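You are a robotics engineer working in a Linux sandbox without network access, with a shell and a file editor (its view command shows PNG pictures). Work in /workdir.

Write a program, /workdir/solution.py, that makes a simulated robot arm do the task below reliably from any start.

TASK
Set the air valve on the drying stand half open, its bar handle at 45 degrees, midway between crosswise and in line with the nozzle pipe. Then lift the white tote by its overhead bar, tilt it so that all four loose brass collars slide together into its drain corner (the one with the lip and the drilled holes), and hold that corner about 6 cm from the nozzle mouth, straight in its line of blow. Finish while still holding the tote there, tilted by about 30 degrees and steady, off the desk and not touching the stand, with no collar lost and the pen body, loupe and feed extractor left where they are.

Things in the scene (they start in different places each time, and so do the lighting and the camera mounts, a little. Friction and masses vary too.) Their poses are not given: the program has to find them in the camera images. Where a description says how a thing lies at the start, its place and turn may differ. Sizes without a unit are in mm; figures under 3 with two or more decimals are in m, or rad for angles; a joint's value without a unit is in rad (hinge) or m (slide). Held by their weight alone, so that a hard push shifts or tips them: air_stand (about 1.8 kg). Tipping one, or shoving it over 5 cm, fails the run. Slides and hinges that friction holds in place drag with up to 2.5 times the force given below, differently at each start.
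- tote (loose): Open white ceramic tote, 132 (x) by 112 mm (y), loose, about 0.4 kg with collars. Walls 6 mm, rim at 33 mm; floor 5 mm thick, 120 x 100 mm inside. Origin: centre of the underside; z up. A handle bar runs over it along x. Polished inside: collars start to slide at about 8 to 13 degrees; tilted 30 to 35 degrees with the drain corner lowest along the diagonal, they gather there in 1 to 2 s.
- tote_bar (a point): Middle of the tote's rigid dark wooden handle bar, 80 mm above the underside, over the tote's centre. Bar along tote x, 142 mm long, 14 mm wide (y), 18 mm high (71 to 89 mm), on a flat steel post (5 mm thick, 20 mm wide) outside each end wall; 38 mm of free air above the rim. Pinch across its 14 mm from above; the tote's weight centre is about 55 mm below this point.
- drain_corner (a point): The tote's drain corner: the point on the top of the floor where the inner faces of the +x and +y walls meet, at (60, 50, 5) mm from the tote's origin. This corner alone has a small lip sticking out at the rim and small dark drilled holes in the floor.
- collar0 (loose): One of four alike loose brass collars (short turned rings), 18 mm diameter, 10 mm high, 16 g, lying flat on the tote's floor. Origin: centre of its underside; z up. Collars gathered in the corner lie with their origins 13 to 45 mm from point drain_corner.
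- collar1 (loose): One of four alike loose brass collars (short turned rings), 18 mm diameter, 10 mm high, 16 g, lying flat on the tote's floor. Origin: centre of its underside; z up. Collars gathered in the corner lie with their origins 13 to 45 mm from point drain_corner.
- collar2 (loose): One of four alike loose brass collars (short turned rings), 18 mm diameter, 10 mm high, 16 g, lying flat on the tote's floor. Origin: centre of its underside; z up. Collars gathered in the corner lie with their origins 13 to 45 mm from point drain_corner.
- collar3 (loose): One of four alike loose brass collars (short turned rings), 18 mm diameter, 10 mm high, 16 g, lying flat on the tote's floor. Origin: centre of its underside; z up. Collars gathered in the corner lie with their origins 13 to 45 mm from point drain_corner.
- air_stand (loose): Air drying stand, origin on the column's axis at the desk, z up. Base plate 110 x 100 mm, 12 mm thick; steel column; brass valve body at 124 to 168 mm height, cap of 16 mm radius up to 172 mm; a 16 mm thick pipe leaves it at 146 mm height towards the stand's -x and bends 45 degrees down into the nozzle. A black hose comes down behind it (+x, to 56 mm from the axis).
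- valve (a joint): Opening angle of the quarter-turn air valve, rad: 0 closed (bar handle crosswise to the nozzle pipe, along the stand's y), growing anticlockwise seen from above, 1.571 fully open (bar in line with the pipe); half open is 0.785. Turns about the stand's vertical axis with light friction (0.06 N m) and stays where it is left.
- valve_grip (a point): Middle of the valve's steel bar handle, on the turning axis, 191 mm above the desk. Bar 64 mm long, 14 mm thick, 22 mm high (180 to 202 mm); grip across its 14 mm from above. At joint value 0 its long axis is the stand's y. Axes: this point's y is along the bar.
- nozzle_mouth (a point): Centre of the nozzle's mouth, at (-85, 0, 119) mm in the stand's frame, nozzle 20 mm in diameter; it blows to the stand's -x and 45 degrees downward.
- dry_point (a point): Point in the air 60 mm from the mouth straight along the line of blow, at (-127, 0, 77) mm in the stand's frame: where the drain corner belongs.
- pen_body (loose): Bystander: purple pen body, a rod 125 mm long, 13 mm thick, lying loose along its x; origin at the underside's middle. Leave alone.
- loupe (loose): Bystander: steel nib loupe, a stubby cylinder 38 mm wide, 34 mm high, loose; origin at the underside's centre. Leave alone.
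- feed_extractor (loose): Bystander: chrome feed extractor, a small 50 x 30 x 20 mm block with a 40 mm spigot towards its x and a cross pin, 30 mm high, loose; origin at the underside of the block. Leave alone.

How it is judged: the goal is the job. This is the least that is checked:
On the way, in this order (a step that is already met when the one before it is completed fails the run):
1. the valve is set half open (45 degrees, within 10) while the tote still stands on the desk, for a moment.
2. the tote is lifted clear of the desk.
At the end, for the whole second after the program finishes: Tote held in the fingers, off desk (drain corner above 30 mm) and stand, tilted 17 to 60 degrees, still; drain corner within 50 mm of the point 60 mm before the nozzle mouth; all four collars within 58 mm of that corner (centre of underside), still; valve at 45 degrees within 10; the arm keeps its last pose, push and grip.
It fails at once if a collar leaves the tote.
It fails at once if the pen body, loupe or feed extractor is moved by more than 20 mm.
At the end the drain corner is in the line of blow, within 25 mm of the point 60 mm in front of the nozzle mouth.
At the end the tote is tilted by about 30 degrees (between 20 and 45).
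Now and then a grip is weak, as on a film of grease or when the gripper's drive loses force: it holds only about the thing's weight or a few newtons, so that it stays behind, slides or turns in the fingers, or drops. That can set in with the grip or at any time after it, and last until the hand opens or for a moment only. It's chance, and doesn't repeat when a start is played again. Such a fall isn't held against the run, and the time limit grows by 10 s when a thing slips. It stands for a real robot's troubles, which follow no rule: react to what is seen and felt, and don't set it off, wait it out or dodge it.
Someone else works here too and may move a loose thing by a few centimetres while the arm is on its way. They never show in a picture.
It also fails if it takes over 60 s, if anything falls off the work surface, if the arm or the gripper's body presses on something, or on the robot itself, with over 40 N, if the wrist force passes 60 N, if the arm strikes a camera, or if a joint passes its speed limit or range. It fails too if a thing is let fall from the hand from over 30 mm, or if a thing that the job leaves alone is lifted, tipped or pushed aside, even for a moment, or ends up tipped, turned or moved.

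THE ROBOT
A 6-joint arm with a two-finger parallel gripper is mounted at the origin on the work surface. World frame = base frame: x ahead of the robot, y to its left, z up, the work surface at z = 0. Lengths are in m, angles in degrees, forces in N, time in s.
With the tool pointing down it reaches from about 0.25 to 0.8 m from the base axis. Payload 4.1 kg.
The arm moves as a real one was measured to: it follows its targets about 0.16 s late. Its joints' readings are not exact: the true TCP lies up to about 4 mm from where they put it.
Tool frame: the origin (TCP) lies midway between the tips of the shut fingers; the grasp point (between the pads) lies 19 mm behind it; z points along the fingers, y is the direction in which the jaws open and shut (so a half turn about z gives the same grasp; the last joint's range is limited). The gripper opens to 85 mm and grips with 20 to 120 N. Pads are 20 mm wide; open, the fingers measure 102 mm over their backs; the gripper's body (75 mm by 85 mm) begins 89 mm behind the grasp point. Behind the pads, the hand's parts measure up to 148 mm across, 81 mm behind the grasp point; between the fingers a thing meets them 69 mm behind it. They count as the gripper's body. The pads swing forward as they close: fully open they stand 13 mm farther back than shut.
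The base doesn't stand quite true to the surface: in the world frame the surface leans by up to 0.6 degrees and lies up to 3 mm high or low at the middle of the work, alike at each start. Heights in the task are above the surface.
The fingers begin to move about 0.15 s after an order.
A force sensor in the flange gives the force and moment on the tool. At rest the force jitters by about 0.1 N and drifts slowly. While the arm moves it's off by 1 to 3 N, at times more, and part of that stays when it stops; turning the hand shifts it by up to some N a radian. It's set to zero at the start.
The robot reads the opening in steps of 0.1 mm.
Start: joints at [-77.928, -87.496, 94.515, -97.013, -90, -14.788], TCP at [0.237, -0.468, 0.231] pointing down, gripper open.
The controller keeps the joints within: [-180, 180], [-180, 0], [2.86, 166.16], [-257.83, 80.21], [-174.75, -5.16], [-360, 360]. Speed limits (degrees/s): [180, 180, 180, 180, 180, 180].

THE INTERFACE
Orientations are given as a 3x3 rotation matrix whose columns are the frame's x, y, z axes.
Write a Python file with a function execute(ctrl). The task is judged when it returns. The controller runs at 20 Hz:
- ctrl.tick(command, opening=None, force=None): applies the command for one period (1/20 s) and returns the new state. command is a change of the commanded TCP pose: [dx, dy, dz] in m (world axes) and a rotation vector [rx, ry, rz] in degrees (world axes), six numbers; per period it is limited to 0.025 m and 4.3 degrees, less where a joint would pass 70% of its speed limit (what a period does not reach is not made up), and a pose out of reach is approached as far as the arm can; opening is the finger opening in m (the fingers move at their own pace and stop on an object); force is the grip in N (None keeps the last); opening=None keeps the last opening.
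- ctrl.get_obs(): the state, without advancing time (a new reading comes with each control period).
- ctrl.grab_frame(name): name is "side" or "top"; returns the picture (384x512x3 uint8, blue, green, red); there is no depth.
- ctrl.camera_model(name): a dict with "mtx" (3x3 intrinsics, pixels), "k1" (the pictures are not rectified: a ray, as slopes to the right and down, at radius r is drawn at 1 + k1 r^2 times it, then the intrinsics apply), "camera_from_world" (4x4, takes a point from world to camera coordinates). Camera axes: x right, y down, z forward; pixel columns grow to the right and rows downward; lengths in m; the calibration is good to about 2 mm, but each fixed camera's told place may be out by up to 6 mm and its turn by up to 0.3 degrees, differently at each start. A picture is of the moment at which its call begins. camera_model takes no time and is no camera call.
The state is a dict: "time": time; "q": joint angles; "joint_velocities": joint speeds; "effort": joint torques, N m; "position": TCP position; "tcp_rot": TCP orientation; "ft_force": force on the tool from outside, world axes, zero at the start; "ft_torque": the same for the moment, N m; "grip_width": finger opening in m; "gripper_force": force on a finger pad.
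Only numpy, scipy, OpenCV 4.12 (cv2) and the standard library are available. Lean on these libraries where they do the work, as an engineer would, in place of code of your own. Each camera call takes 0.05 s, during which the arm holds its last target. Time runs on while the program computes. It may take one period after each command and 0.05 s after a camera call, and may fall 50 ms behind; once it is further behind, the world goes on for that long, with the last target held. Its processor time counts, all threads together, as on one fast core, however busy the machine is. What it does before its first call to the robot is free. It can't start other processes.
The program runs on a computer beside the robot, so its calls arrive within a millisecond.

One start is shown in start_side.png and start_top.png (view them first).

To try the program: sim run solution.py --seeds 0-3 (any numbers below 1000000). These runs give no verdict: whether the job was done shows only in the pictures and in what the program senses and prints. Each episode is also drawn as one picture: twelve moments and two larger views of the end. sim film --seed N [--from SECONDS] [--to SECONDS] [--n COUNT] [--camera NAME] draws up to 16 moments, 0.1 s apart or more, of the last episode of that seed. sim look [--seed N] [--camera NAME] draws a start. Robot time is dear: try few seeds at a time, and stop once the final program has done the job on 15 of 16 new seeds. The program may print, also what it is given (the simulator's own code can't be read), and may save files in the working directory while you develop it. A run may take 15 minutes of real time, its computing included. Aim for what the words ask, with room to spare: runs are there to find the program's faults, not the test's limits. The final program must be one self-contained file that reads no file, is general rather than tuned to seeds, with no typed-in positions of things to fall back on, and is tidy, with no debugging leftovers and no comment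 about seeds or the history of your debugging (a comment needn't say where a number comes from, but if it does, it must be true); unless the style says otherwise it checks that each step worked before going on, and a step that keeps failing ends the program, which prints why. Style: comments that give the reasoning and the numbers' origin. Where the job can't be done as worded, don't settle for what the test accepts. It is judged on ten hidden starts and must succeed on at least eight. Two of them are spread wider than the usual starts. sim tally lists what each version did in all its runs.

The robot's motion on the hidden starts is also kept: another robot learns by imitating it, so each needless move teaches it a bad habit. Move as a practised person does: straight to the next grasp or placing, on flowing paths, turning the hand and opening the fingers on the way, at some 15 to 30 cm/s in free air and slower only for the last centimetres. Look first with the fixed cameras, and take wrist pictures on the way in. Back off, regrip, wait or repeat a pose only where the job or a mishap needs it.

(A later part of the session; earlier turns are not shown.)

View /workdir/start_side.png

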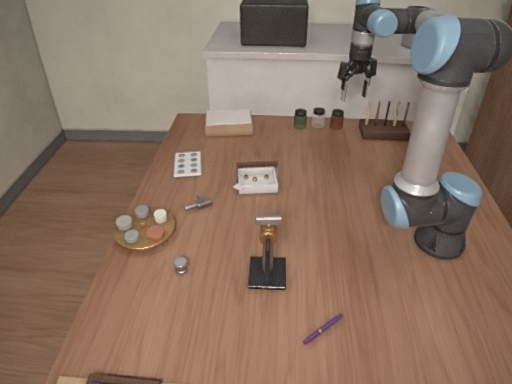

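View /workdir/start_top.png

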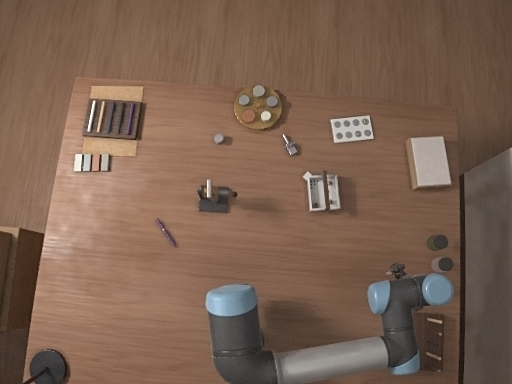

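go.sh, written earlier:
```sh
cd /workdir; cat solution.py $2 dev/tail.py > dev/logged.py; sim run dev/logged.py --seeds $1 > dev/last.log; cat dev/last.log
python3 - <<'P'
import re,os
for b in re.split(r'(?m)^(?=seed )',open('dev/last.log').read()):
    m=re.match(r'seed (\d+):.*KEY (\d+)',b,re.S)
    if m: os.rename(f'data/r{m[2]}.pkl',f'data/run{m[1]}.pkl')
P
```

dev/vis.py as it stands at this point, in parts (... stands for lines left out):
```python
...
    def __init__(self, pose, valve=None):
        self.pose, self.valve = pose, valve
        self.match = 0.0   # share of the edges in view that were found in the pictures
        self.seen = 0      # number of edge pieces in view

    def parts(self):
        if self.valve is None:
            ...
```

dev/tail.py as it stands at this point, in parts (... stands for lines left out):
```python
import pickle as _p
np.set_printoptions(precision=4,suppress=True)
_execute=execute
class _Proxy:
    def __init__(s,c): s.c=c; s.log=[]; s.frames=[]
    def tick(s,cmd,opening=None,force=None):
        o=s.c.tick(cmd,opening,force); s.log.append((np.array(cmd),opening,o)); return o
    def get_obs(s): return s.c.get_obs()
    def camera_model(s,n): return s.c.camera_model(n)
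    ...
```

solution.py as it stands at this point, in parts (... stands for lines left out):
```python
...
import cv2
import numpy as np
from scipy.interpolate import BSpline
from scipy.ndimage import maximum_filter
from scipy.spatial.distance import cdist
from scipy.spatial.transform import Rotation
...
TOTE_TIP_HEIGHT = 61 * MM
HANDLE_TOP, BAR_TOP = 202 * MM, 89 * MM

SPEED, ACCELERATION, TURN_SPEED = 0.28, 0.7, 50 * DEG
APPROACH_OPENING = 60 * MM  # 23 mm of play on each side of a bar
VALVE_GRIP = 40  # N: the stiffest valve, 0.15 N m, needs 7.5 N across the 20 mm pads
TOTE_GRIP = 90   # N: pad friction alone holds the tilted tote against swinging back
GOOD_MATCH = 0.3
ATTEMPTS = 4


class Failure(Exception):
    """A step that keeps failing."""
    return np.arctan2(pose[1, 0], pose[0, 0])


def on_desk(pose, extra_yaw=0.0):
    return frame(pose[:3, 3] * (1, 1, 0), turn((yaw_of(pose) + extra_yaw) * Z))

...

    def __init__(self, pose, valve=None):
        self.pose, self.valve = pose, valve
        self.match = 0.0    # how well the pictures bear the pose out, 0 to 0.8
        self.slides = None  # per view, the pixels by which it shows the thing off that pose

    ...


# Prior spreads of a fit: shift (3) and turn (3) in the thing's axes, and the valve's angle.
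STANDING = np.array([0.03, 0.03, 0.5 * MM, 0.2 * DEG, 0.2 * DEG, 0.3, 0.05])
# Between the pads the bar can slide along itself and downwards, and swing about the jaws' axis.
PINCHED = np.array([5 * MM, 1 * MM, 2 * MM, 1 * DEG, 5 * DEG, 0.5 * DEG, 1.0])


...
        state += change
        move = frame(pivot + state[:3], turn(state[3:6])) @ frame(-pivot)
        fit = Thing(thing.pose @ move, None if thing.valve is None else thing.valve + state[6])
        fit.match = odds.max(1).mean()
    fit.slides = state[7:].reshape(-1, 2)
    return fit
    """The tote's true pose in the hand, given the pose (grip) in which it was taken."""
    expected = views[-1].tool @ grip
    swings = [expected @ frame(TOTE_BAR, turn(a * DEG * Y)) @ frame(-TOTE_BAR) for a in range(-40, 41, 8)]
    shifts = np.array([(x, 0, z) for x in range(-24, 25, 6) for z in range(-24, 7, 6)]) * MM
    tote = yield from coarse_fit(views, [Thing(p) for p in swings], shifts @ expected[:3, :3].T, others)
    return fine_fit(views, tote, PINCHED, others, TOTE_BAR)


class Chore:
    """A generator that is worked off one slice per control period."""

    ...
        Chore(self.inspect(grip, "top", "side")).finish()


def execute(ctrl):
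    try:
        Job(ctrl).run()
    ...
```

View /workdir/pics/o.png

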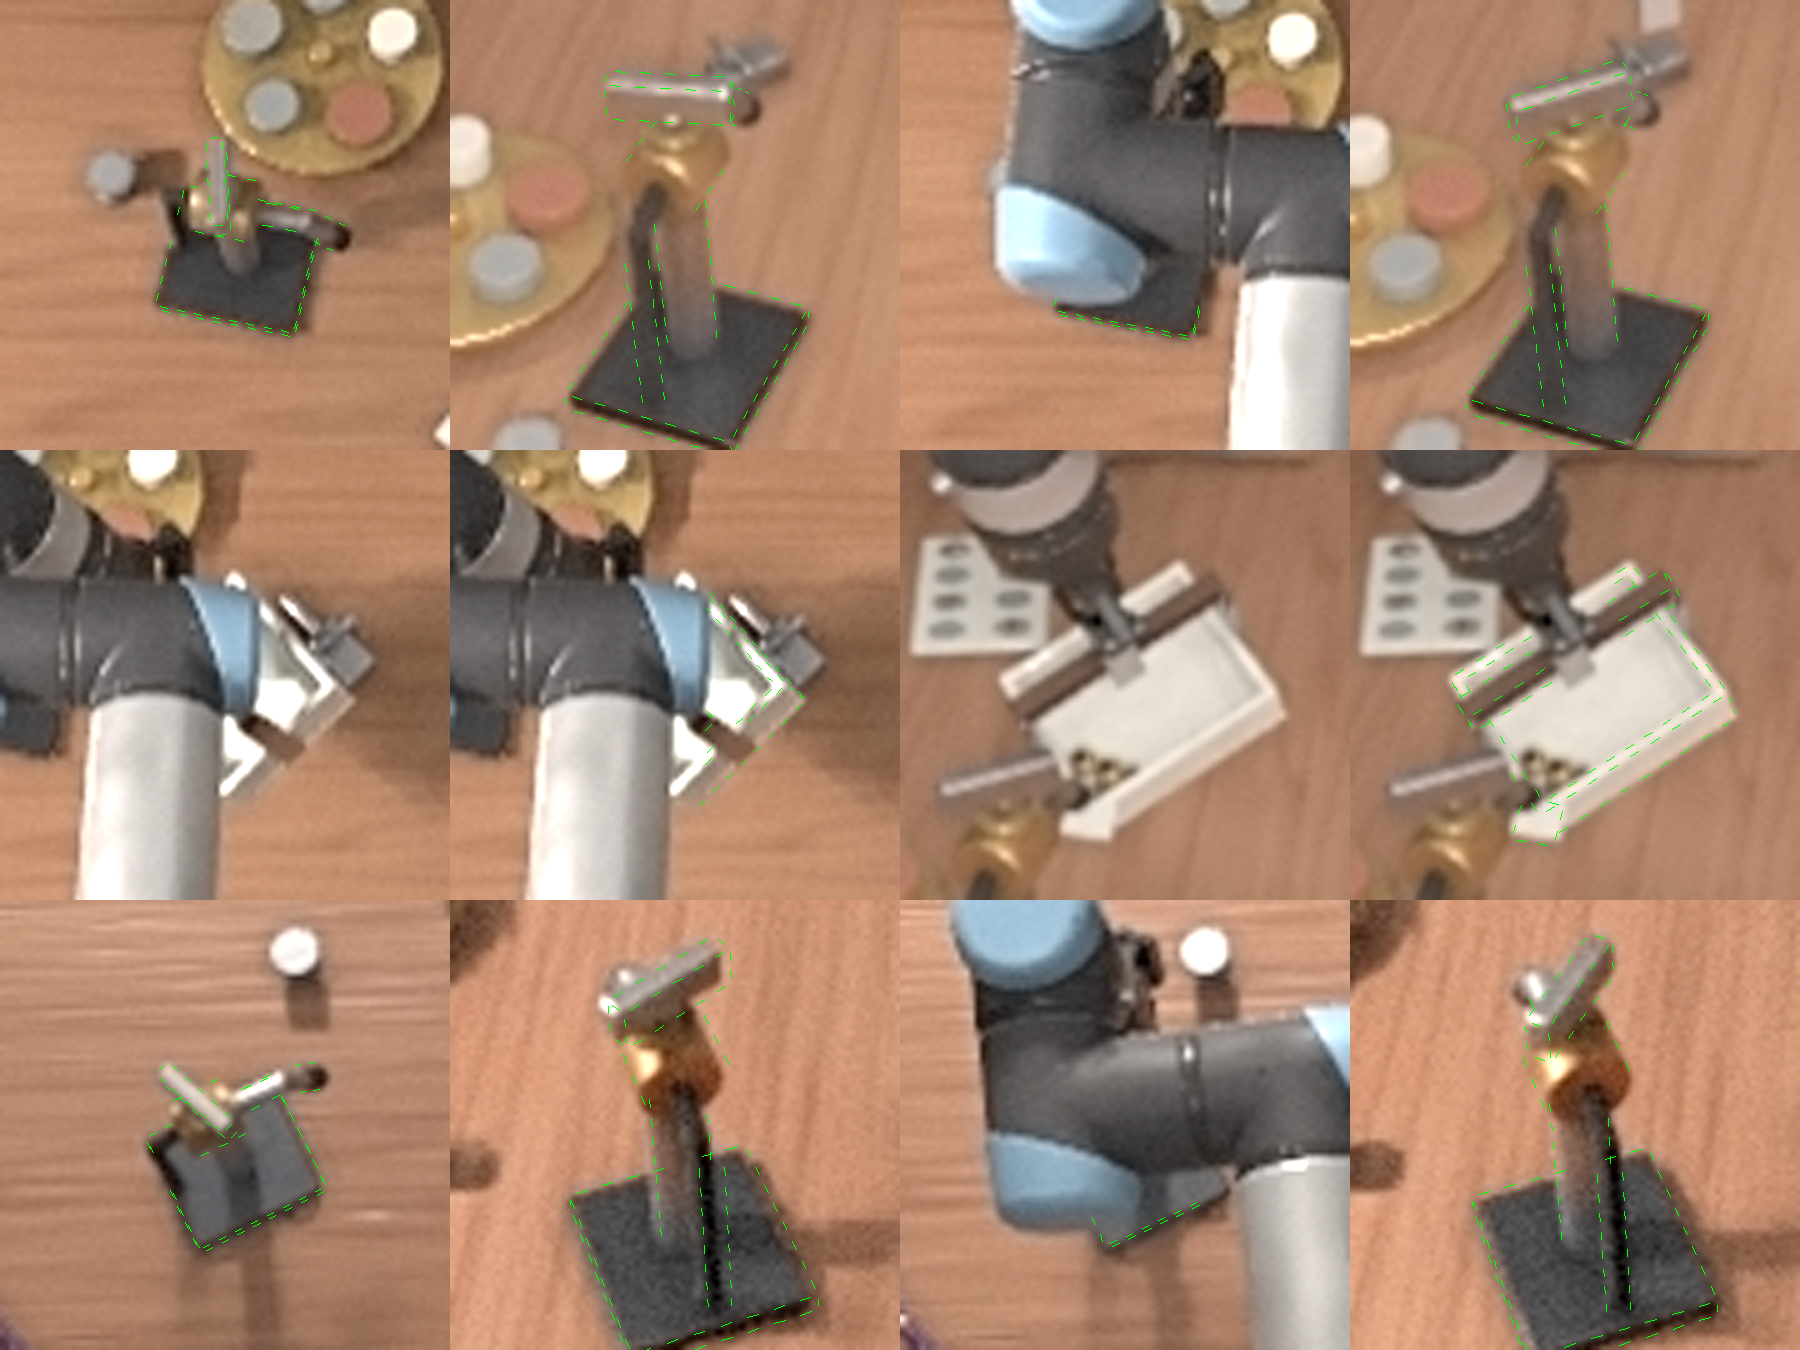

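```bash
cd /workdir; python3 - <<'E'
s=open('solution.py').read()
def rep(a,b):
    global s
    assert s.count(a)==1,(a,s.count(a)); s=s.replace(a,b)
rep("from scipy.ndimage import maximum_filter","from scipy.ndimage import binary_dilation, binary_opening, maximum_filter")
rep("SPEED, ACCELERATION, TURN_SPEED = 0.28, 0.7, 50 * DEG\n","SPEED, CARRY_SPEED, ACCELERATION, TURN_SPEED = 0.26, 0.2, 0.7, 60 * DEG\n")
rep("VALVE_GRIP = 40","READY_OPENING = 34 * MM     # 10 mm a side: about what cameras and joints may be out together\nVALVE_GRIP = 40")
rep("GOOD_MATCH = 0.3\n","GOOD_MATCH = 0.27  # true poses score 0.35 to 0.6, bare desk about 0.15\n")
rep("0.5 * MM, 0.2 * DEG, 0.2 * DEG","0.5 * MM, 0.2 * DEG, 0.2 * DEG")
rep("""# Between the pads the bar can slide along itself and downwards, and swing about the jaws' axis.
PINCHED = np.array([5 * MM, 1 * MM, 2 * MM,""","""# Between the pads the bar can mainly slide along itself and swing about the jaws' axis.
PINCHED = np.array([5 * MM, 1 * MM, 1 * MM,""")
rep("fit.match = odds.max(1).mean()","fit.match = odds.max(1).sum() / max(len(odds), 60)  # a glimpse of a corner is not enough\n        fit.seen = len(odds)")
rep("self.match = 0.0 ","self.seen = 0\n        self.match = 0.0 ")
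rep("np.array([(x, 0, z) for x in range(-24, 25, 6) for z in range(-24, 7, 6)]) * MM","np.array([(x, y, 0) for x in range(-36, 37, 6) for y in (-6, 0, 6)]) * MM")
rep('''class Chore:''','''def stray_collars(view, tote, stand):
    """Points of brass, in the tote's frame, that lie farther out than gathered collars can:
    those reach 45 + 9 mm from the drain corner. Brass is far redder than the white floor."""
    floor = np.stack(np.meshgrid(np.arange(-57, 58, 3), np.arange(-48, 49, 3), 12), -1)[:, :, 0] * MM
    place = apply(tote.pose, floor)
    solids = np.concatenate([tote.solids(), stand.solids(), view.arm])
    hidden = view.camera.hidden(place.reshape(-1, 3), solids).reshape(floor.shape[:2])
    visible = ~binary_dilation(hidden, iterations=2)
    if not visible.any():
        return np.empty((0, 3))
    red = sample(view.colour, view.camera.project(place) + tote.slides[-1])[..., 1]
    far = np.linalg.norm(floor - DRAIN_CORNER, axis=2) > 57 * MM
    return floor[binary_opening(visible & far & (red > np.median(red[visible]) + 0.25), np.ones((2, 2)))]


class Chore:''')
a=s.index('def plan('); b=s.index('def execute(')
s=s[:a]+'''def turned(start, goal, shares):
    """Orientations part of the way from start to goal. Yaw and tilt advance separately, so that
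    a held thing dips towards one and the same side of itself however far it is swung round."""
    up_start, up_goal = start[2, :3], goal[2, :3]
    axis = np.cross(up_goal, up_start)
    tilt = unit(axis) * np.arctan2(np.linalg.norm(axis), up_goal @ up_start)
    yaw = turn_between(start @ frame(rot=turn(tilt)), goal)
    yaws, tilts = (Rotation.from_rotvec(np.outer(shares, r)).as_matrix() for r in (yaw, tilt))
    return yaws @ start[:3, :3] @ tilts


def plan(start, corners, goal, velocity=np.zeros(3), turning=(0.0, 1.0), speed=SPEED):
    """One pose per period along a spline that rounds the corners. The hand turns over the given
    share of the way. The speed keeps to the limits in bends and turns, and fades at the end."""
    points = [start[:3, 3], *corners, goal[:3, 3]]
    if np.linalg.norm(velocity) > 0.02:  # under way: leave along the present direction
        lead = min(0.15 * np.linalg.norm(velocity), 0.5 * np.linalg.norm(points[1] - points[0]))
        points.insert(1, points[0] + lead * unit(velocity))
    degree = min(2, len(points) - 1)
    knots = np.pad(np.linspace(0, 1, len(points) - degree + 1), degree, "edge")
    curve = BSpline(knots, np.array(points), degree)(np.linspace(0, 1, 300))
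    ds = np.maximum(np.linalg.norm(np.diff(curve, axis=0), axis=1), 1e-7)
    s = np.concatenate([[0], np.cumsum(ds)])
    share = np.clip((s / s[-1] - turning[0]) / (turning[1] - turning[0]), 0, 1)
    share = share * share * (3 - 2 * share)
    angle = np.linalg.norm(turn_between(start, goal))
    bend = np.linalg.norm(np.gradient(np.diff(curve, axis=0) / ds[:, None], axis=0), axis=1) / ds
    v = np.minimum.reduce([np.full(len(ds), speed), np.sqrt(1.5 * ACCELERATION / (bend + 1e-6)),
                           TURN_SPEED * ds / (angle * np.diff(share) + 1e-9), 0.03 + 5 * (s[-1] - s[1:])])
    # No speed may lie above what the acceleration allows, coming from or going to any other.
    mid = s[1:] - ds / 2
    v = np.sqrt((v ** 2 + 2 * ACCELERATION * np.abs(mid[:, None] - mid)).min(1))
    v = np.minimum(v, np.sqrt(velocity @ velocity + 2 * ACCELERATION * mid))
    times = np.concatenate([[0], np.cumsum(ds / v)])
    ticks = np.arange(1, np.ceil(times[-1] / PERIOD) + 1) * PERIOD
    path = np.tile(np.eye(4), (len(ticks), 1, 1))
    path[:, :3, 3] = np.column_stack([np.interp(ticks, times, c) for c in curve.T])
    path[:, :3, :3] = turned(start, goal, np.interp(ticks, times, share))
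    return path


class Arm:
    """Keeps the commanded pose, of which the controller takes only changes."""

    def __init__(self, ctrl):
        self.ctrl, self.state = ctrl, ctrl.get_obs()
        self.pose, self.velocity = self.measured(), np.zeros(3)
        self.opening, self.grip = APPROACH_OPENING, VALVE_GRIP  # sent with every step

    def measured(self):
        return frame(self.state["position"], self.state["tcp_rot"])

    def force(self):
        return np.array(self.state["ft_force"])

    def bar_between_pads(self):
        """The fingers give under load: the opening reads 0.047 mm less per newton (measured)."""
        return abs(self.state["grip_width"] + 0.047 * MM * self.state["gripper_force"] - BAR_WIDTH) < 3 * MM

    def holds_firmly(self):
        return self.bar_between_pads() and self.state["gripper_force"] > 0.6 * self.grip

    def step(self, pose=None):
        pose = self.pose if pose is None else pose
        move, rotvec = pose[:3, 3] - self.pose[:3, 3], turn_between(self.pose, pose)
        move /= max(1, np.linalg.norm(move) / 0.0249)  # just inside the limits of one period
        rotvec /= max(1, np.linalg.norm(rotvec) / (4.29 * DEG))
        self.state = self.ctrl.tick([*move, *(rotvec / DEG)], self.opening, self.grip)
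        self.pose = frame(self.pose[:3, 3] + move, turn(rotvec) @ self.pose[:3, :3])
        self.velocity = np.zeros(3)

    def wait(self, seconds):
        for _ in range(round(seconds / PERIOD)):
            self.step()

    def follow(self, path):
        """Run along a path, yielding the index reached after each period. The period that a
        camera call takes is made up in the next step, so that the pace stays even."""
        index = -1
        while index < len(path) - 1:
            late = index >= 0 and self.ctrl.get_obs()["time"] - self.state["time"] > PERIOD / 2
            index = min(index + 1 + late, len(path) - 1)
            self.step(path[index])
            self.velocity = (path[min(index + 1, len(path) - 1), :3, 3] - path[index, :3, 3]) / PERIOD
            yield index

    def run(self, path):
        for _ in self.follow(path):
            pass

    def brake(self):
        velocity = self.velocity
        for share in (0.75, 0.5, 0.25):
            self.step(frame(share * PERIOD * velocity) @ self.pose)

    def release(self):
        self.opening = APPROACH_OPENING
        for _ in range(40):
            self.step()
            if self.state["grip_width"] > BAR_WIDTH + 8 * MM and self.state["gripper_force"] < 1:
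                return
        raise Failure("the fingers do not open")

    def pinch(self, grip):
        """Close gently while the hand gives way to the pad that touches first: a push of under
        5 N at the handle's height would tip the stand. Returns whether a bar is held firmly."""
        self.opening, self.grip = READY_OPENING, grip
        self.wait(0.1)
        rest, jaws = self.force(), self.pose[:3, 1]  # the sensor's offset changes with each move
        while self.state["gripper_force"] < 10 and self.opening > 0:
            push = (self.force() - rest) @ jaws
            give = np.sign(push) * np.clip((abs(push) - 1) * 0.5 * MM, 0, 1 * MM)
            self.opening = max(0.0, self.opening - 2 * MM)
            self.step(frame(give * jaws) @ self.pose)
        self.opening = 0.0
        for _ in range(10):
            self.step()
            if self.state["gripper_force"] > 0.8 * grip:
                break
        return self.holds_firmly()

    def grasp_pose(self, place, height, bar_yaw):
        """Pointing down with the tool's x along a bar, the way round that turns the wrist least.
        With the wrist still, the hand's yaw would change by as much as the base swings."""
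        here = self.pose[:3, 3]
        natural = yaw_of(self.pose) + np.arctan2(place[1], place[0]) - np.arctan2(here[1], here[0])
        yaw = natural + half_turn_wrap(bar_yaw - natural)
        return frame((*place[:2], height), turn(yaw * Z) @ np.diag([1.0, -1, -1]))


# ------------------------------------------------------------------- the job

class Job:
    def __init__(self, ctrl):
        self.ctrl, self.arm = ctrl, Arm(ctrl)
        self.cameras = {name: Camera(ctrl.camera_model(name)) for name in ("top", "side")}
        self.stand = self.tote = None
        self.grip = None  # the tote's pose in the tool frame, as it was taken

    def say(self, text):
        print(f"{self.arm.state['time']:5.1f} s: {text}")

    def run(self):
        first_views = self.survey()
        on_the_way = Chore(self.update_tote(first_views))
        for _ in range(ATTEMPTS):
            bar_yaw = self.set_valve(on_the_way)
            on_the_way = None
            if self.tote is None:
                self.relocate(self.update_tote, "tote")
            if self.reach_tote(Chore(self.check_valve(bar_yaw))):
                break
            self.say(f"the valve stands at {self.stand.valve / DEG:.0f} degrees: setting it again")
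        else:
            raise Failure("the valve does not stay half open")
        for _ in range(ATTEMPTS):
            if self.take_tote() and self.carry() and self.hold():
                return
            self.recover_tote()
            self.reach_tote()
        raise Failure("the tote keeps slipping from the grip")

    # Seeing

    def look(self, *names):
        views = []
        for name in names:
            state = self.ctrl.get_obs()
            views.append(View(self.cameras[name], self.ctrl.grab_frame(name), state))
            yield
        return views

    def watch(self, update, *names):
        views = yield from self.look(*names)
        return (yield from update(views))

    def survey(self):
        """Find the stand, and bring the two cameras into agreement on it."""
        for _ in range(ATTEMPTS):
            views = Chore(self.look("top", "side")).finish()
            stand = Chore(search(views, 0.0, [])).finish()
            if stand.match > GOOD_MATCH:
                for view, slide in zip(views, stand.slides):
                    view.camera.shift += slide
                self.stand = stand
                return views
        raise Failure("the stand cannot be found")

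    def update_stand(self, views, afresh=False):
        """Small differences are noise, and the earlier estimate stays unless afresh is set."""
        stand = yield from track(views, self.stand, [])
        if stand.match < GOOD_MATCH:
            return False
        if afresh or differs(stand.pose, self.stand.pose, 6 * MM, 4 * DEG):
            self.stand = stand
        return True

    def update_tote(self, views, afresh=False):
        tote = None
        if self.tote is not None:
            tote = yield from track(views, self.tote, [self.stand], 48 if afresh else 24)
        if (tote is None or tote.match < GOOD_MATCH) and len(views) == 2:
            tote = yield from search(views, None, [self.stand])
        if tote is None or tote.match < GOOD_MATCH:
            return False
        if afresh or self.tote is None or differs(tote.pose, self.tote.pose, 5 * MM, 4 * DEG):
            self.tote = tote
        return True

    def relocate(self, update, name):
        """Stop and look with both cameras; if that fails, take the hand up and out of their way."""
        arm = self.arm
        arm.brake()
        for _ in range(3):
            if Chore(update(Chore(self.look("top", "side")).finish(), afresh=True)).finish():
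                return
            self.say(f"the {name} is not to be seen: clearing the view")
            above = frame((*arm.pose[:2, 3], 0.28), arm.pose[:3, :3])
            arm.run(plan(arm.pose, [above[:3, 3]], frame(rot=turn(-20 * DEG * Z)) @ above))
        raise Failure(f"the {name} cannot be found standing on the desk")

    # Reaching

    def approach_path(self, goal, top):
        """Up from whatever is near the fingers, across, and down over a bar with this top."""
        arm = self.arm
        here, there = arm.pose[:3, 3], goal[:3, 3]
        across = (there - here) * (1, 1, 0)
        distance = np.linalg.norm(across)
        if distance < 15 * MM and abs(turn_between(arm.pose, goal)[2]) < 20 * DEG:
            return plan(arm.pose, [], goal, arm.velocity)  # within the open fingers' play
        near_stand = np.linalg.norm((here - self.stand.pose[:3, 3])[:2]) < 0.12
        clear = (HANDLE_TOP if near_stand else top) + 0.015
        over = np.array([*there[:2], top + 0.045])
        corners, turning = [over], (0.0, 0.85)
        if distance > 0.15:
            corners.insert(0, over - 0.08 * unit(across))
        if here[2] < clear:
            up = np.array([*here[:2], clear + 0.025])
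            corners = [up, up + min(0.06, distance / 3) * unit(across)] + corners
            turning = (0.15 if distance > 0.15 else 0.3, 0.85)
        return plan(arm.pose, corners, goal, arm.velocity, turning)

    def reach(self, name, goal_of, update, top, on_the_way):
        """Bring the open fingers round a bar. As someone may move the thing, it is looked at on
        the way and again just before the fingers come down. on_the_way is other work to be done
        first; if it has a complaint (returns True), the reach is called off."""
        arm = self.arm
        for _ in range(2 * ATTEMPTS):
            goal, arm.opening = goal_of(), APPROACH_OPENING
            path = self.approach_path(goal, top)
            descent = np.max(np.flatnonzero(path[:, 2, 3] > top + 0.01), initial=0)
            last_look = Chore(self.watch(update, "side"))
            looks = [(descent - 6, last_look)] if descent > 3 else []
            if descent > 30:
                looks.insert(0, (descent - 20, Chore(self.watch(update, "side"))))
            for index in arm.follow(path):
                if on_the_way is not None and not on_the_way.done:
                    if on_the_way.advance() and on_the_way.result == CALL_OFF:
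                        return False
                elif looks and index >= looks[0][0] and looks[0][1].advance():
                    looks.pop(0)
                if last_look.result is False:
                    self.relocate(update, name)
                    break
                if differs(goal, goal_of(), 3 * MM, 3 * DEG):
                    self.say(f"the {name} has moved: steering after it")
                    break
                if path[index, 2, 3] < top + 0.005 and index > descent:
                    arm.opening = READY_OPENING
            else:
                return on_the_way is None or on_the_way.finish() != CALL_OFF
        raise Failure(f"the {name} does not stay put")

    # The valve

    def valve_grasp(self):
        stand = self.stand
        axis = apply(stand.pose, VALVE_TIP_HEIGHT * Z)
        return self.arm.grasp_pose(axis, VALVE_TIP_HEIGHT, yaw_of(stand.pose) + stand.valve + np.pi / 2)

    def set_valve(self, on_the_way):
        """The pads square the handle up, so the hand's yaw sets its angle; that yaw is returned."""
        arm = self.arm
        for _ in range(ATTEMPTS):
            self.reach("stand", self.valve_grasp, self.update_stand, HANDLE_TOP, on_the_way)
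            if arm.pinch(VALVE_GRIP):
                start = arm.pose
                angle = half_turn_wrap(yaw_of(self.stand.pose) + HALF_OPEN + np.pi / 2 - yaw_of(start))
                for phase in np.linspace(0, np.pi, int(abs(angle) / TURN_SPEED / PERIOD) + 7)[1:]:
                    arm.step(start @ frame(rot=turn(-angle * (1 - np.cos(phase)) / 2 * Z)))
                arm.wait(0.1)  # with the fingers' own delay, time enough for the arm to catch up
                if arm.holds_firmly():
                    arm.release()
                    return yaw_of(arm.pose)
            self.say("no firm hold of the valve's handle: taking it again")
            arm.release()
            arm.run(plan(arm.pose, [], frame(0.05 * Z) @ arm.pose))  # the fingers hide the handle
            self.relocate(self.update_stand, "stand")
        raise Failure("the valve's handle cannot be gripped")

    def check_valve(self, bar_yaw):
        """Once the hand is clear. The side camera alone reads the shiny handle only to about
        7 degrees, so where the hand left it, against the stand as now seen, counts as well."""
        while np.linalg.norm((self.arm.measured() - self.stand.pose)[:2, 3]) < 0.04:
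            yield
        views = yield from self.look("side")
        if not (yield from self.update_stand(views, afresh=True)):
            return CALL_OFF
        seen = abs(self.stand.valve - HALF_OPEN)
        felt = abs(half_turn_wrap(bar_yaw - np.pi / 2 - yaw_of(self.stand.pose) - HALF_OPEN))
        if seen > (12 if felt < 5 * DEG else 4) * DEG:
            return CALL_OFF
        self.say(f"valve set: {felt / DEG:.0f} degrees off by the hand, {seen / DEG:.0f} by the camera")

    # The tote

    def reach_tote(self, on_the_way=None):
        def goal():
            return self.arm.grasp_pose(self.tote.pose[:3, 3], TOTE_TIP_HEIGHT, yaw_of(self.tote.pose))
        return self.reach("tote", goal, self.update_tote, BAR_TOP, on_the_way)

    def take_tote(self):
        self.grip = None
        if self.arm.pinch(TOTE_GRIP):
            hand = self.arm.pose
            yaw = yaw_of(hand) + half_turn_wrap(yaw_of(self.tote.pose) - yaw_of(hand))
            way_round = np.pi * round((yaw - yaw_of(hand)) / np.pi + (yaw_of(self.tote.pose) - yaw) / np.pi)
            self.tote = Thing(on_desk(hand, way_round))  # the pads have centred and squared it
            self.grip = np.linalg.inv(hand) @ self.tote.pose
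        return self.grip is not None

    def drying_pose(self, veer=0.0):
        """The hand's pose with the tote's diagonal dipping towards the stand and the drain corner
        at the dry point. With veer, it dips that much beside the diagonal."""
        diagonal = np.arctan2(DRAIN_CORNER[1], DRAIN_CORNER[0])
        rot = turn(TILT * turn(veer * Z) @ Y) @ turn(-diagonal * Z)
        return on_desk(self.stand.pose) @ frame(DRY_POINT, rot) @ frame(-DRAIN_CORNER) @ np.linalg.inv(self.grip)

    def clearance(self, path):
        """The least gap between the carried tote and the stand along a path."""
        tote = np.vstack([apply(pose @ self.grip, TOTE.mid) for pose in path[::2]])
        return (cdist(tote, apply(self.stand.pose, STAND.mid)) - np.abs(STAND.radius.T)).min()

    def carry_path(self, goal):
        """Up past the bystanders' 34 mm, turning and tilting on the way over, and in towards the
        nozzle from the front. The bend widens until the tote passes the stand with room."""
        arm = self.arm
        here, there, front = arm.pose[:3, 3], goal[:3, 3], -self.stand.pose[:3, 0]
        lifting = here[2] < there[2] - 0.04
        options = []
        for wide in (0.0, 0.03, 0.06, 0.1):
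            corners = [np.array([*here[:2], there[2]]) + wide * front] if lifting else []
            run_in = min(0.04, 0.3 * np.linalg.norm((there - here)[:2]))
            corners.append(there + (run_in + wide) * front)
            rise = (there[2] - here[2]) / (there[2] - here[2] + np.linalg.norm((there - here)[:2]))
            turning = (0.5 * rise if lifting else 0.0, 0.95)
            path = plan(arm.pose, corners, goal, arm.velocity, turning, CARRY_SPEED)
            options.append((self.clearance(path), path))
            if options[-1][0] > 15 * MM:
                break
        return max(options, key=lambda option: option[0])[1]

    def inspect(self):
        """Look at the held tote and at the stand. Returns the view and the tote as seen."""
        views = yield from self.look("side")
        tote = yield from fit_in_hand(views, self.grip, [self.stand])
        yield
        yield from self.update_stand(views)
        return views[0], tote

    def has_slipped(self, view, tote):
        """Beyond what the camera and the joints may be out. Hidden from view, it is not judged."""
        bar = frame(TOTE_BAR)
        if tote.match < GOOD_MATCH or not differs(view.tool @ self.grip @ bar, tote.pose @ bar, 14 * MM, 6 * DEG):
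            return False
        self.say("the tote has shifted in the fingers")
        self.grip = np.linalg.inv(view.tool) @ tote.pose
        return True

    def carry(self):
        """Take the tote to the nozzle, feeling the grip and watching tote and stand."""
        arm = self.arm
        for _ in range(ATTEMPTS):
            goal = self.drying_pose()
            path = self.carry_path(goal)
            looks = [(at, Chore(self.inspect())) for at in (14, len(path) - 18) if at >= 14]
            for index in arm.follow(path):
                if not arm.holds_firmly():
                    return False
                if looks and index >= looks[0][0] and looks[0][1].advance():
                    if self.has_slipped(*looks.pop(0)[1].result):
                        return False
                    if differs(goal, self.drying_pose(), 3 * MM, 3 * DEG):
                        self.say("the stand has moved: steering after it")
                        break
            else:
                return True
        raise Failure("the stand does not stay put")

    def hold(self):
        """Finish once two looks in a row find the tote in place and still, the collars gathered."""
        arm, earlier, stray_looks = self.arm, None, 0
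        for _ in range(3 * ATTEMPTS):
            arm.wait(0.4)
            view, tote = Chore(self.inspect()).finish()
            arm.step()
            if not arm.holds_firmly() or self.has_slipped(view, tote):
                return False
            if tote.match < GOOD_MATCH:
                self.say("the tote is not seen in the hand")
                return False
            strays = stray_collars(view, tote, self.stand)
            stray_looks = stray_looks + 1 if len(strays) else 0
            if stray_looks == 3:
                self.say("a collar lies short of the corner: rocking the tote")
                self.rock(strays.mean(0))
                stray_looks = 0
            elif not differs(view.tool, self.drying_pose(), 8 * MM, 5 * DEG):
                if earlier is not None and not len(strays) and not differs(earlier.pose, tote.pose, 3 * MM, 2 * DEG):
                    miss = np.linalg.norm(apply(tote.pose, DRAIN_CORNER) - apply(self.stand.pose, DRY_POINT))
                    self.say(f"done: tilt {np.arccos(tote.pose[2, 2]) / DEG:.0f} degrees, "
                             f"drain corner seen {miss / MM:.0f} mm from the dry point")
                    return True
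                earlier = tote
                continue
            else:
                arm.pose = arm.measured()
            earlier = None
            if not self.carry():
                return False
        raise Failure("the tote and its collars do not settle in place")

    def rock(self, stray):
        """Collars in single file along one wall: tip them towards the other, clear of the nozzle."""
        to_corner = DRAIN_CORNER - stray
        veer = 60 * DEG if to_corner[1] > to_corner[0] else -60 * DEG
        goal = frame(-0.04 * self.stand.pose[:3, 0] + 0.01 * Z) @ self.drying_pose(veer)
        self.arm.run(plan(self.arm.pose, [], goal))
        self.arm.wait(0.4)

    def put_back(self):
        """Stand the tote level where it was taken from, the one place known to be free."""
        arm = self.arm
        down = self.tote.pose @ np.linalg.inv(self.grip)
        above = frame(0.025 * Z) @ down
        height = max(arm.pose[2, 3], above[2, 3] + 0.04)
        corners = [np.array([*down[:2, 3], height])] if differs(arm.pose, down, 0.06, 10 * DEG) else []
        for _ in arm.follow(plan(arm.pose, corners, above, arm.velocity, (0.0, 0.8), CARRY_SPEED) if corners else []):
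            if arm.state["grip_width"] < BAR_WIDTH / 2:
                return False
        # At the least grip the bar slides in the pads before the wrist is overloaded, should the
        # tote hang lower than is thought.
        arm.grip = 20
        arm.brake()
        rest = arm.force()[2]
        for _ in arm.follow(plan(arm.pose, [], down, speed=0.04)):
            if arm.force()[2] - rest > 12:
                break
        arm.wait(0.15)
        return True

    def recover_tote(self):
        """After a weak or failed grip: set the tote down if it is still held, let go, find it."""
        arm = self.arm
        if self.grip is None:
            self.say("no firm hold of the tote's bar: taking it again")
        elif arm.state["grip_width"] > BAR_WIDTH / 2 and self.put_back():
            self.say("the grip was weak: the tote is set down to be taken again")
        else:
            self.say("the tote has left the fingers: looking for it")
            self.tote = Thing(on_desk(arm.measured() @ self.grip))
            arm.brake()
        arm.release()
        self.relocate(self.update_tote, "tote")


'''+s[b:]
rep("ATTEMPTS = 4\n",'ATTEMPTS = 4\nCALL_OFF = "call off"\n')
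rep("""on_the_way is other work to be done
        first; if it has a complaint (returns True), the reach is called off.""","""on_the_way is other work to be done
        first; if it returns CALL_OFF, the reach ends there with False.""")
rep("def on_desk(",'''def half_turn_wrap(angle):
    """The angle brought to within a quarter turn of zero: a bar looks the same half a turn on."""
    return (angle + np.pi / 2) % np.pi - np.pi / 2


def on_desk(''')
rep("""            yaw = yaw_of(hand) + half_turn_wrap(yaw_of(self.tote.pose) - yaw_of(hand))
            way_round = np.pi * round((yaw - yaw_of(hand)) / np.pi + (yaw_of(self.tote.pose) - yaw) / np.pi)
""","""            way_round = np.pi * round((yaw_of(self.tote.pose) - yaw_of(hand)) / np.pi)
""")
open('solution.py','w').write(s)

t=open('dev/tail.py').read()
t=t.replace("class _Proxy:",'''_T=[0]
def _wrap(name):
    f=globals()[name]
    def g(*a,**k):
        r=yield from f(*a,**k)
        x=''
        if name=='fit_in_hand':
            sl=np.linalg.inv(a[0][-1].tool@a[1])@r.pose
            x=f'rot {(turn_between(np.eye(4),sl)/DEG).round(1)} sh {((apply(sl,TOTE_BAR)-TOTE_BAR)/MM).round(1)}'
        print(f"   . {_T[0]:.2f} {name} {(r.pose[:3,3]/MM).round(0)} yaw {yaw_of(r.pose)/DEG:.1f} {'' if r.valve is None else 'v %.0f'%(r.valve/DEG)} m {r.match:.2f} {x}")
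        return r
    globals()[name]=g
for _n in('track','search','fit_in_hand'): _wrap(_n)
_pinch=Arm.pinch
def _p2(s,g):
    a=s.pose.copy(); r=_pinch(s,g); print(f"   . {_T[0]:.2f} pinch {r} gave {((s.pose-a)[:3,3]/MM).round(1)} w {s.state['grip_width']/MM:.1f} f {s.state['gripper_force']:.0f}"); return r
Arm.pinch=_p2
class _Proxy:''').replace("s.log.append(","_T[0]=o['time']; s.log.append(")
open('dev/tail.py','w').write(t)
E
bash dev/go.sh 1-4
```

```text
seed 1: ran (37.5 s)
  peaks (forces smoothed over 0.04 s; joint_speed as a share of its limit): {'wrist_N': 40.12, 'joint_speed': 0.42}
  printed:
       . 0.00 search [590. 231.   1.] yaw 115.1 v 22 m 0.45 
       . 0.35 search [ 565. -309.   -0.] yaw -1.2  m 0.52 
       . 2.55 track [594. 230.  -0.] yaw 113.5 v 25 m 0.42 
       . 3.25 track [595. 231.  -0.] yaw 114.0 v 23 m 0.45 
       . 4.65 pinch True gave [ 1.9 -1.8  0. ] w 11.7 f 41
       . 6.55 track [592. 232.  -0.] yaw 113.5 v 50 m 0.44 
      6.5 s: valve set: 2 degrees off by the hand, 5 by the camera
       . 7.45 track [ 566. -307.    0.] yaw -1.0  m 0.43 
       . 8.15 track [ 566. -307.    0.] yaw -1.5  m 0.45 
       . 9.65 pinch True gave [0. 0. 0.] w 9.8 f 86
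       . 10.60 fit_in_hand [ 580. -261.   76.] yaw 2.5  m 0.51 rot [-1.4 -0.8  0.1] sh [ 1.6  6.  -0.4]
       . 10.75 track [593. 233.  -0.] yaw 114.2 v 47 m 0.47 
       . 11.65 fit_in_hand [640. -82. 103.] yaw 52.7  m 0.46 rot [ 0.7 -2.   0.3] sh [6.2 5.2 0.3]
       . 11.80 track [592. 232.  -0.] yaw 114.1 v 48 m 0.43 
       . 12.70 fit_in_hand [672.  69. 104.] yaw 75.8  m 0.49 rot [ -1.1 -16.    0.5] sh [-3.6  5.3 -1.3]
       . 12.70 track [592. 232.  -0.] yaw 113.5 v 49 m 0.45 
     12.8 s: the tote has shifted in the fingers
     16.1 s: the grip was weak: the tote is set down to be taken again
       . 16.50 track [ 555. -311.    0.] yaw -1.7  m 0.50 
       . 17.90 pinch True gave [-0. -0.  0.] w 9.8 f 86
       . 18.85 fit_in_hand [ 571. -261.   75.] yaw 1.9  m 0.48 rot [-0.4 -0.7 -0. ] sh [ 1.2  6.2 -0.4]
       . 19.00 track [592. 232.  -0.] yaw 113.8 v 48 m 0.45 
       . 19.90 fit_in_hand [636. -85. 103.] yaw 52.5  m 0.47 rot [ 0.8 -2.7  0.6] sh [5.3 5.2 0.3]
       . 20.05 track [592. 232.  -0.] yaw 113.5 v 48 m 0.46 
       . 20.95 fit_in_hand [672.  68. 104.] yaw 75.4  m 0.51 rot [ -1.2 -15.2   0.5] sh [-3.5  5.3 -1.3]
       . 20.95 track [592. 232.  -0.] yaw 113.3 v 48 m 0.46 
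     21.1 s: the tote has shifted in the fingers
     24.6 s: the grip was weak: the tote is set down to be taken again
       . 24.95 track [ 560. -312.   -0.] yaw -2.8  m 0.49 
       . 26.30 pinch True gave [0. 0. 0.] w 9.8 f 86
     27.3 s: the grip was weak: the tote is set down to be taken again
       . 27.70 track [ 563. -310.    0.] yaw -2.2  m 0.47 
       . 28.85 pinch True gave [-0.  -0.1  0. ] w 9.8 f 86
       . 29.80 fit_in_hand [ 576. -261.   76.] yaw 1.4  m 0.51 rot [-0.4 -0.  -0. ] sh [ 1.1  6.1 -0.4]
       . 29.95 track [592. 232.  -0.] yaw 113.8 v 47 m 0.45 
       . 30.85 fit_in_hand [638. -85. 104.] yaw 53.4  m 0.42 rot [ 0.3 -5.5  0.8] sh [0.4 5.6 0.2]
       . 31.00 track [592. 233.  -0.] yaw 113.5 v 48 m 0.46 
       . 31.90 fit_in_hand [672.  68. 104.] yaw 75.7  m 0.49 rot [ -0.9 -15.9   0.6] sh [-4.7  5.3 -1.5]
       . 31.90 track [593. 232.  -0.] yaw 114.0 v 48 m 0.44 
     32.0 s: the tote has shifted in the fingers
     35.3 s: the grip was weak: the tote is set down to be taken again
       . 35.70 track [ 553. -311.    0.] yaw -3.1  m 0.50 
    Stopped: the tote keeps slipping from the grip.
    KEY 01089471
seed 2: ran (47.45 s)
  peaks (forces smoothed over 0.04 s; joint_speed as a share of its limit): {'wrist_N': 59.86, 'joint_speed': 0.51}; upsets: ['air_stand was moved 19 mm at 3.6 s']
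  printed:
       . 0.00 search [475. 263.  -0.] yaw 100.4 v 9 m 0.56 
       . 0.35 search [ 554. -250.   -0.] yaw -55.6  m 0.49 
       . 2.50 track [475. 263.  -0.] yaw 100.2 v 11 m 0.54 
       . 3.20 track [475. 263.  -0.] yaw 100.1 v 13 m 0.54 
       . 4.55 pinch True gave [ 3.3 -9.1  0. ] w 11.7 f 41
       . 6.65 track [489. 263.  -0.] yaw 103.9 v 42 m 0.54 
      6.7 s: valve set: 4 degrees off by the hand, 3 by the camera
       . 7.90 track [ 555. -246.    0.] yaw -56.3  m 0.44 
       . 8.60 track [ 555. -246.    0.] yaw -55.8  m 0.40 
       . 10.15 pinch True gave [-0.5 -0.4  0. ] w 9.8 f 87
       . 11.10 fit_in_hand [ 554. -202.   78.] yaw -48.3  m 0.37 rot [ 0.1 -1.6  0.1] sh [-2.4  6.6 -0.2]
       . 11.25 track [489. 263.  -0.] yaw 103.9 v 43 m 0.56 
       . 12.50 fit_in_hand [541. -51. 106.] yaw 31.1  m 0.41 rot [-0.1 -0.7 -0.1] sh [5.  0.1 0.1]
       . 12.65 track [489. 263.  -0.] yaw 103.8 v 42 m 0.57 
       . 13.55 fit_in_hand [550.  95. 105.] yaw 69.1  m 0.48 rot [ -1.1 -24.9   0.5] sh [-6.3 -0.3 -2.7]
       . 13.55 track [489. 263.  -0.] yaw 104.0 v 41 m 0.52 
     13.7 s: the tote has shifted in the fingers
     17.3 s: the grip was weak: the tote is set down to be taken again
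       . 17.70 track [ 546. -226.   -0.] yaw -56.7  m 0.54 
       . 18.65 track [ 546. -223.   -0.] yaw -56.7  m 0.41 
       . 20.15 pinch True gave [0. 0. 0.] w 9.8 f 87
       . 21.10 fit_in_hand [ 548. -180.   79.] yaw -48.5  m 0.37 rot [ 0.1 -0.3  0. ] sh [-0.4  6.4 -0.2]
       . 21.25 track [489. 263.  -0.] yaw 104.0 v 43 m 0.55 
       . 22.50 fit_in_hand [539. -41. 105.] yaw 31.5  m 0.41 rot [ 0.  -0.9  0. ] sh [5.8 0.1 0. ]
       . 22.65 track [489. 263.  -0.] yaw 103.8 v 42 m 0.56 
       . 23.55 fit_in_hand [542.  80. 109.] yaw 64.2  m 0.56 rot [ -0.7 -10.3   0.4] sh [-3.6 -0.7 -0.3]
       . 23.55 track [489. 263.  -0.] yaw 104.2 v 41 m 0.52 
     23.6 s: the tote has shifted in the fingers
     27.4 s: the grip was weak: the tote is set down to be taken again
       . 27.85 track [ 551. -220.   -0.] yaw -57.1  m 0.51 
       . 29.10 pinch True gave [-0. -0.  0.] w 9.8 f 87
       . 30.05 fit_in_hand [ 553. -175.   79.] yaw -48.7  m 0.38 rot [ 0.3 -0.7 -0. ] sh [-0.2  6.4 -0.2]
       . 30.20 track [489. 263.  -0.] yaw 104.0 v 42 m 0.56 
       . 31.45 fit_in_hand [541. -39. 106.] yaw 31.4  m 0.43 rot [ 0.  -0.9  0.2] sh [6.  0.1 0.2]
       . 31.60 track [489. 263.  -0.] yaw 103.9 v 42 m 0.57 
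       . 32.50 fit_in_hand [545.  84. 106.] yaw 65.9  m 0.54 rot [ -0.9 -16.    0.2] sh [-6.  -0.5 -2.6]
       . 32.50 track [489. 263.  -0.] yaw 104.1 v 41 m 0.51 
     32.6 s: the tote has shifted in the fingers
     36.3 s: the grip was weak: the tote is set down to be taken again
       . 36.70 track [ 553. -210.   -0.] yaw -57.4  m 0.51 
       . 38.10 pinch True gave [-0.2 -0.1  0. ] w 9.8 f 87
       . 39.05 fit_in_hand [ 555. -166.   79.] yaw -48.7  m 0.39 rot [ 0.4 -0.7 -0. ] sh [ 0.2  6.5 -0.2]
       . 39.20 track [489. 263.  -0.] yaw 103.9 v 43 m 0.55 
       . 40.40 fit_in_hand [542. -40. 105.] yaw 28.7  m 0.43 rot [-0.1 -1.3  0.1] sh [ 5.7  0.2 -0.1]
       . 40.55 track [489. 263.  -0.] yaw 103.9 v 42 m 0.56 
       . 41.45 fit_in_hand [545.  83. 106.] yaw 65.5  m 0.55 rot [ -0.9 -14.7   0.2] sh [-5.1 -0.5 -2.1]
       . 41.45 track [489. 263.  -0.] yaw 104.2 v 40 m 0.51 
     41.5 s: the tote has shifted in the fingers
     45.3 s: the grip was weak: the tote is set down to be taken again
       . 45.70 track [ 557. -203.   -0.] yaw -57.4  m 0.51 
    Stopped: the tote keeps slipping from the grip.
    KEY 00437371
seed 3: ran (48.55 s)
  peaks (forces smoothed over 0.04 s; joint_speed as a share of its limit): {'wrist_N': 52.73, 'joint_speed': 0.41}; upsets: ['air_stand was moved 25 mm at 2.8 s']
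  printed:
       . 0.00 search [518. 291.   0.] yaw 117.5 v 22 m 0.51 
       . 0.35 search [ 477. -317.    0.] yaw -28.5  m 0.48 
       . 2.65 track [518. 291.  -0.] yaw 117.4 v 21 m 0.49 
       . 3.35 track [505. 313.  -0.] yaw 117.6 v 22 m 0.51 
      3.4 s: the stand has moved: steering after it
       . 3.75 track [505. 313.  -0.] yaw 117.4 v 22 m 0.50 
       . 5.10 pinch True gave [-1.4  1.2  0. ] w 11.7 f 41
       . 7.05 track [506. 312.  -0.] yaw 118.2 v 45 m 0.49 
      7.0 s: valve set: 1 degrees off by the hand, 0 by the camera
       . 8.40 track [ 477. -320.    0.] yaw -28.5  m 0.37 
       . 9.10 track [ 477. -320.    0.] yaw -28.4  m 0.35 
       . 10.65 pinch True gave [0.4 0.7 0. ] w 9.8 f 87
       . 11.60 fit_in_hand [ 488. -275.   73.] yaw -24.9  m 0.36 rot [-1.1 -0.4  0.2] sh [-0.1 -5.9  0.4]
       . 11.75 track [506. 312.  -0.] yaw 118.2 v 45 m 0.50 
       . 13.20 fit_in_hand [573.  -9. 109.] yaw 58.4  m 0.44 rot [-0.1 -1.9  0.3] sh [-4.6 -0.1  0.2]
       . 13.35 track [506. 312.  -0.] yaw 118.2 v 45 m 0.51 
       . 14.25 fit_in_hand [600. 144. 111.] yaw 79.1  m 0.52 rot [ -0.2 -12.9   0.2] sh [-12.2   0.    0.1]
       . 14.25 track [506. 312.  -0.] yaw 118.3 v 45 m 0.49 
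     14.3 s: the tote has shifted in the fingers
     18.3 s: the grip was weak: the tote is set down to be taken again
       . 18.70 track [ 478. -323.    0.] yaw -28.8  m 0.48 
       . 20.00 pinch True gave [0.2 0.4 0. ] w 9.8 f 87
       . 20.95 fit_in_hand [ 489. -279.   73.] yaw -25.2  m 0.37 rot [-0.8 -0.6  0.2] sh [ 0.2 -5.9  0.4]
       . 21.10 track [506. 312.  -0.] yaw 118.2 v 45 m 0.50 
       . 22.55 fit_in_hand [573. -12. 109.] yaw 57.7  m 0.44 rot [-0.4 -1.7  0.3] sh [-3.4  0.   0.2]
       . 22.70 track [506. 312.  -0.] yaw 118.3 v 45 m 0.51 
       . 23.60 fit_in_hand [600. 145. 111.] yaw 79.1  m 0.53 rot [ -0.2 -12.9   0.3] sh [-11.5   0.1   0.3]
       . 23.60 track [506. 312.  -0.] yaw 118.3 v 45 m 0.49 
     23.7 s: the tote has shifted in the fingers
     27.6 s: the grip was weak: the tote is set down to be taken again
       . 28.05 track [ 479. -328.    0.] yaw -29.1  m 0.47 
       . 29.35 pinch True gave [0.3 0.5 0. ] w 9.8 f 87
       . 30.30 fit_in_hand [ 489. -284.   73.] yaw -25.5  m 0.37 rot [-0.8 -0.3  0.2] sh [ 0.  -5.8  0.2]
       . 30.45 track [506. 312.  -0.] yaw 118.3 v 45 m 0.49 
       . 31.95 fit_in_hand [576.  -6. 109.] yaw 59.2  m 0.47 rot [-0.1 -0.9  0.2] sh [-2.   0.1  0.2]
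       . 32.10 track [506. 312.  -0.] yaw 118.1 v 45 m 0.51 
       . 33.00 fit_in_hand [600. 145. 111.] yaw 79.0  m 0.54 rot [ -0.  -12.3   0.4] sh [-10.7   0.1   0.5]
       . 33.00 track [506. 312.  -0.] yaw 118.3 v 45 m 0.49 
     33.1 s: the tote has shifted in the fingers
     37.0 s: the grip was weak: the tote is set down to be taken again
       . 37.40 track [ 478. -333.    0.] yaw -29.6  m 0.45 
       . 38.70 pinch True gave [0. 0. 0.] w 9.8 f 87
       . 39.65 fit_in_hand [ 488. -289.   73.] yaw -26.1  m 0.36 rot [-0.7 -1.   0.2] sh [-0.7 -5.9  0.4]
       . 39.80 track [506. 312.  -0.] yaw 118.2 v 45 m 0.50 
       . 41.30 fit_in_hand [574. -11. 110.] yaw 58.0  m 0.45 rot [-0.3  0.4  0.1] sh [-1.9  0.   0.3]
       . 41.45 track [506. 312.  -0.] yaw 118.2 v 45 m 0.51 
       . 42.35 fit_in_hand [600. 145. 111.] yaw 79.2  m 0.53 rot [ -0.3 -13.2   0.2] sh [-11.9   0.1   0.2]
       . 42.35 track [506. 312.  -0.] yaw 118.3 v 45 m 0.49 
     42.5 s: the tote has shifted in the fingers
     46.5 s: the grip was weak: the tote is set down to be taken again
       . 46.85 track [ 479. -339.    0.] yaw -30.2  m 0.46 
    Stopped: the tote keeps slipping from the grip.
    KEY 06166051
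seed 4: ran (13.9 s)
  peaks (forces smoothed over 0.04 s; joint_speed as a share of its limit): {'wrist_N': 5.98, 'joint_speed': 0.31}
  printed:
       . 0.00 search [602. 200.  -0.] yaw 97.9 v 16 m 0.50 
       . 0.35 search [ 550. -157.    0.] yaw -26.1  m 0.47 
       . 2.50 track [603. 199.  -0.] yaw 98.1 v 16 m 0.45 
       . 3.20 track [603. 199.  -0.] yaw 98.0 v 16 m 0.45 
       . 4.55 pinch True gave [ 0.4 -0.8  0. ] w 11.8 f 40
       . 6.60 track [602. 200.  -0.] yaw 98.4 v 44 m 0.44 
      6.6 s: valve set: 1 degrees off by the hand, 1 by the camera
       . 7.05 track [ 551. -159.    0.] yaw -25.5  m 0.34 
       . 7.75 track [ 550. -158.   -0.] yaw -25.7  m 0.34 
       . 9.30 pinch True gave [0.1 0.1 0. ] w 9.9 f 87
       . 10.25 fit_in_hand [ 561. -132.   82.] yaw -15.9  m 0.36 rot [ 0.7 -0.1  0.2] sh [ 0.5  0.2 -0.2]
       . 10.40 track [602. 200.  -0.] yaw 98.6 v 44 m 0.44 
       . 10.95 fit_in_hand [589. -79. 104.] yaw 22.3  m 0.35 rot [ 0.4 -0.6 -0.1] sh [2.8 5.4 0.4]
       . 11.10 track [602. 200.  -0.] yaw 98.5 v 45 m 0.45 
       . 12.00 fit_in_hand [629.  10. 108.] yaw 53.8  m 0.44 rot [-0.9  2.2  0.1] sh [6.7 5.4 0.1]
       . 12.00 track [602. 200.  -0.] yaw 98.6 v 45 m 0.44 
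       . 12.50 fit_in_hand [629.  10. 108.] yaw 54.0  m 0.44 rot [-0.8  1.8  0.1] sh [6.6 5.4 0.1]
       . 12.50 track [602. 200.  -0.] yaw 98.5 v 45 m 0.43 
     12.6 s: done: tilt 32 degrees, drain corner seen 7 mm from the dry point
    KEY 06175226
seed 1 drawn, picture: /workdir/pics/film_28_1.png
seed 2 drawn, picture: /workdir/pics/film_28_2.png
seed 3 drawn, picture: /workdir/pics/film_28_3.png
seed 4 drawn, picture: /workdir/pics/film_28_4.png
4 run
```

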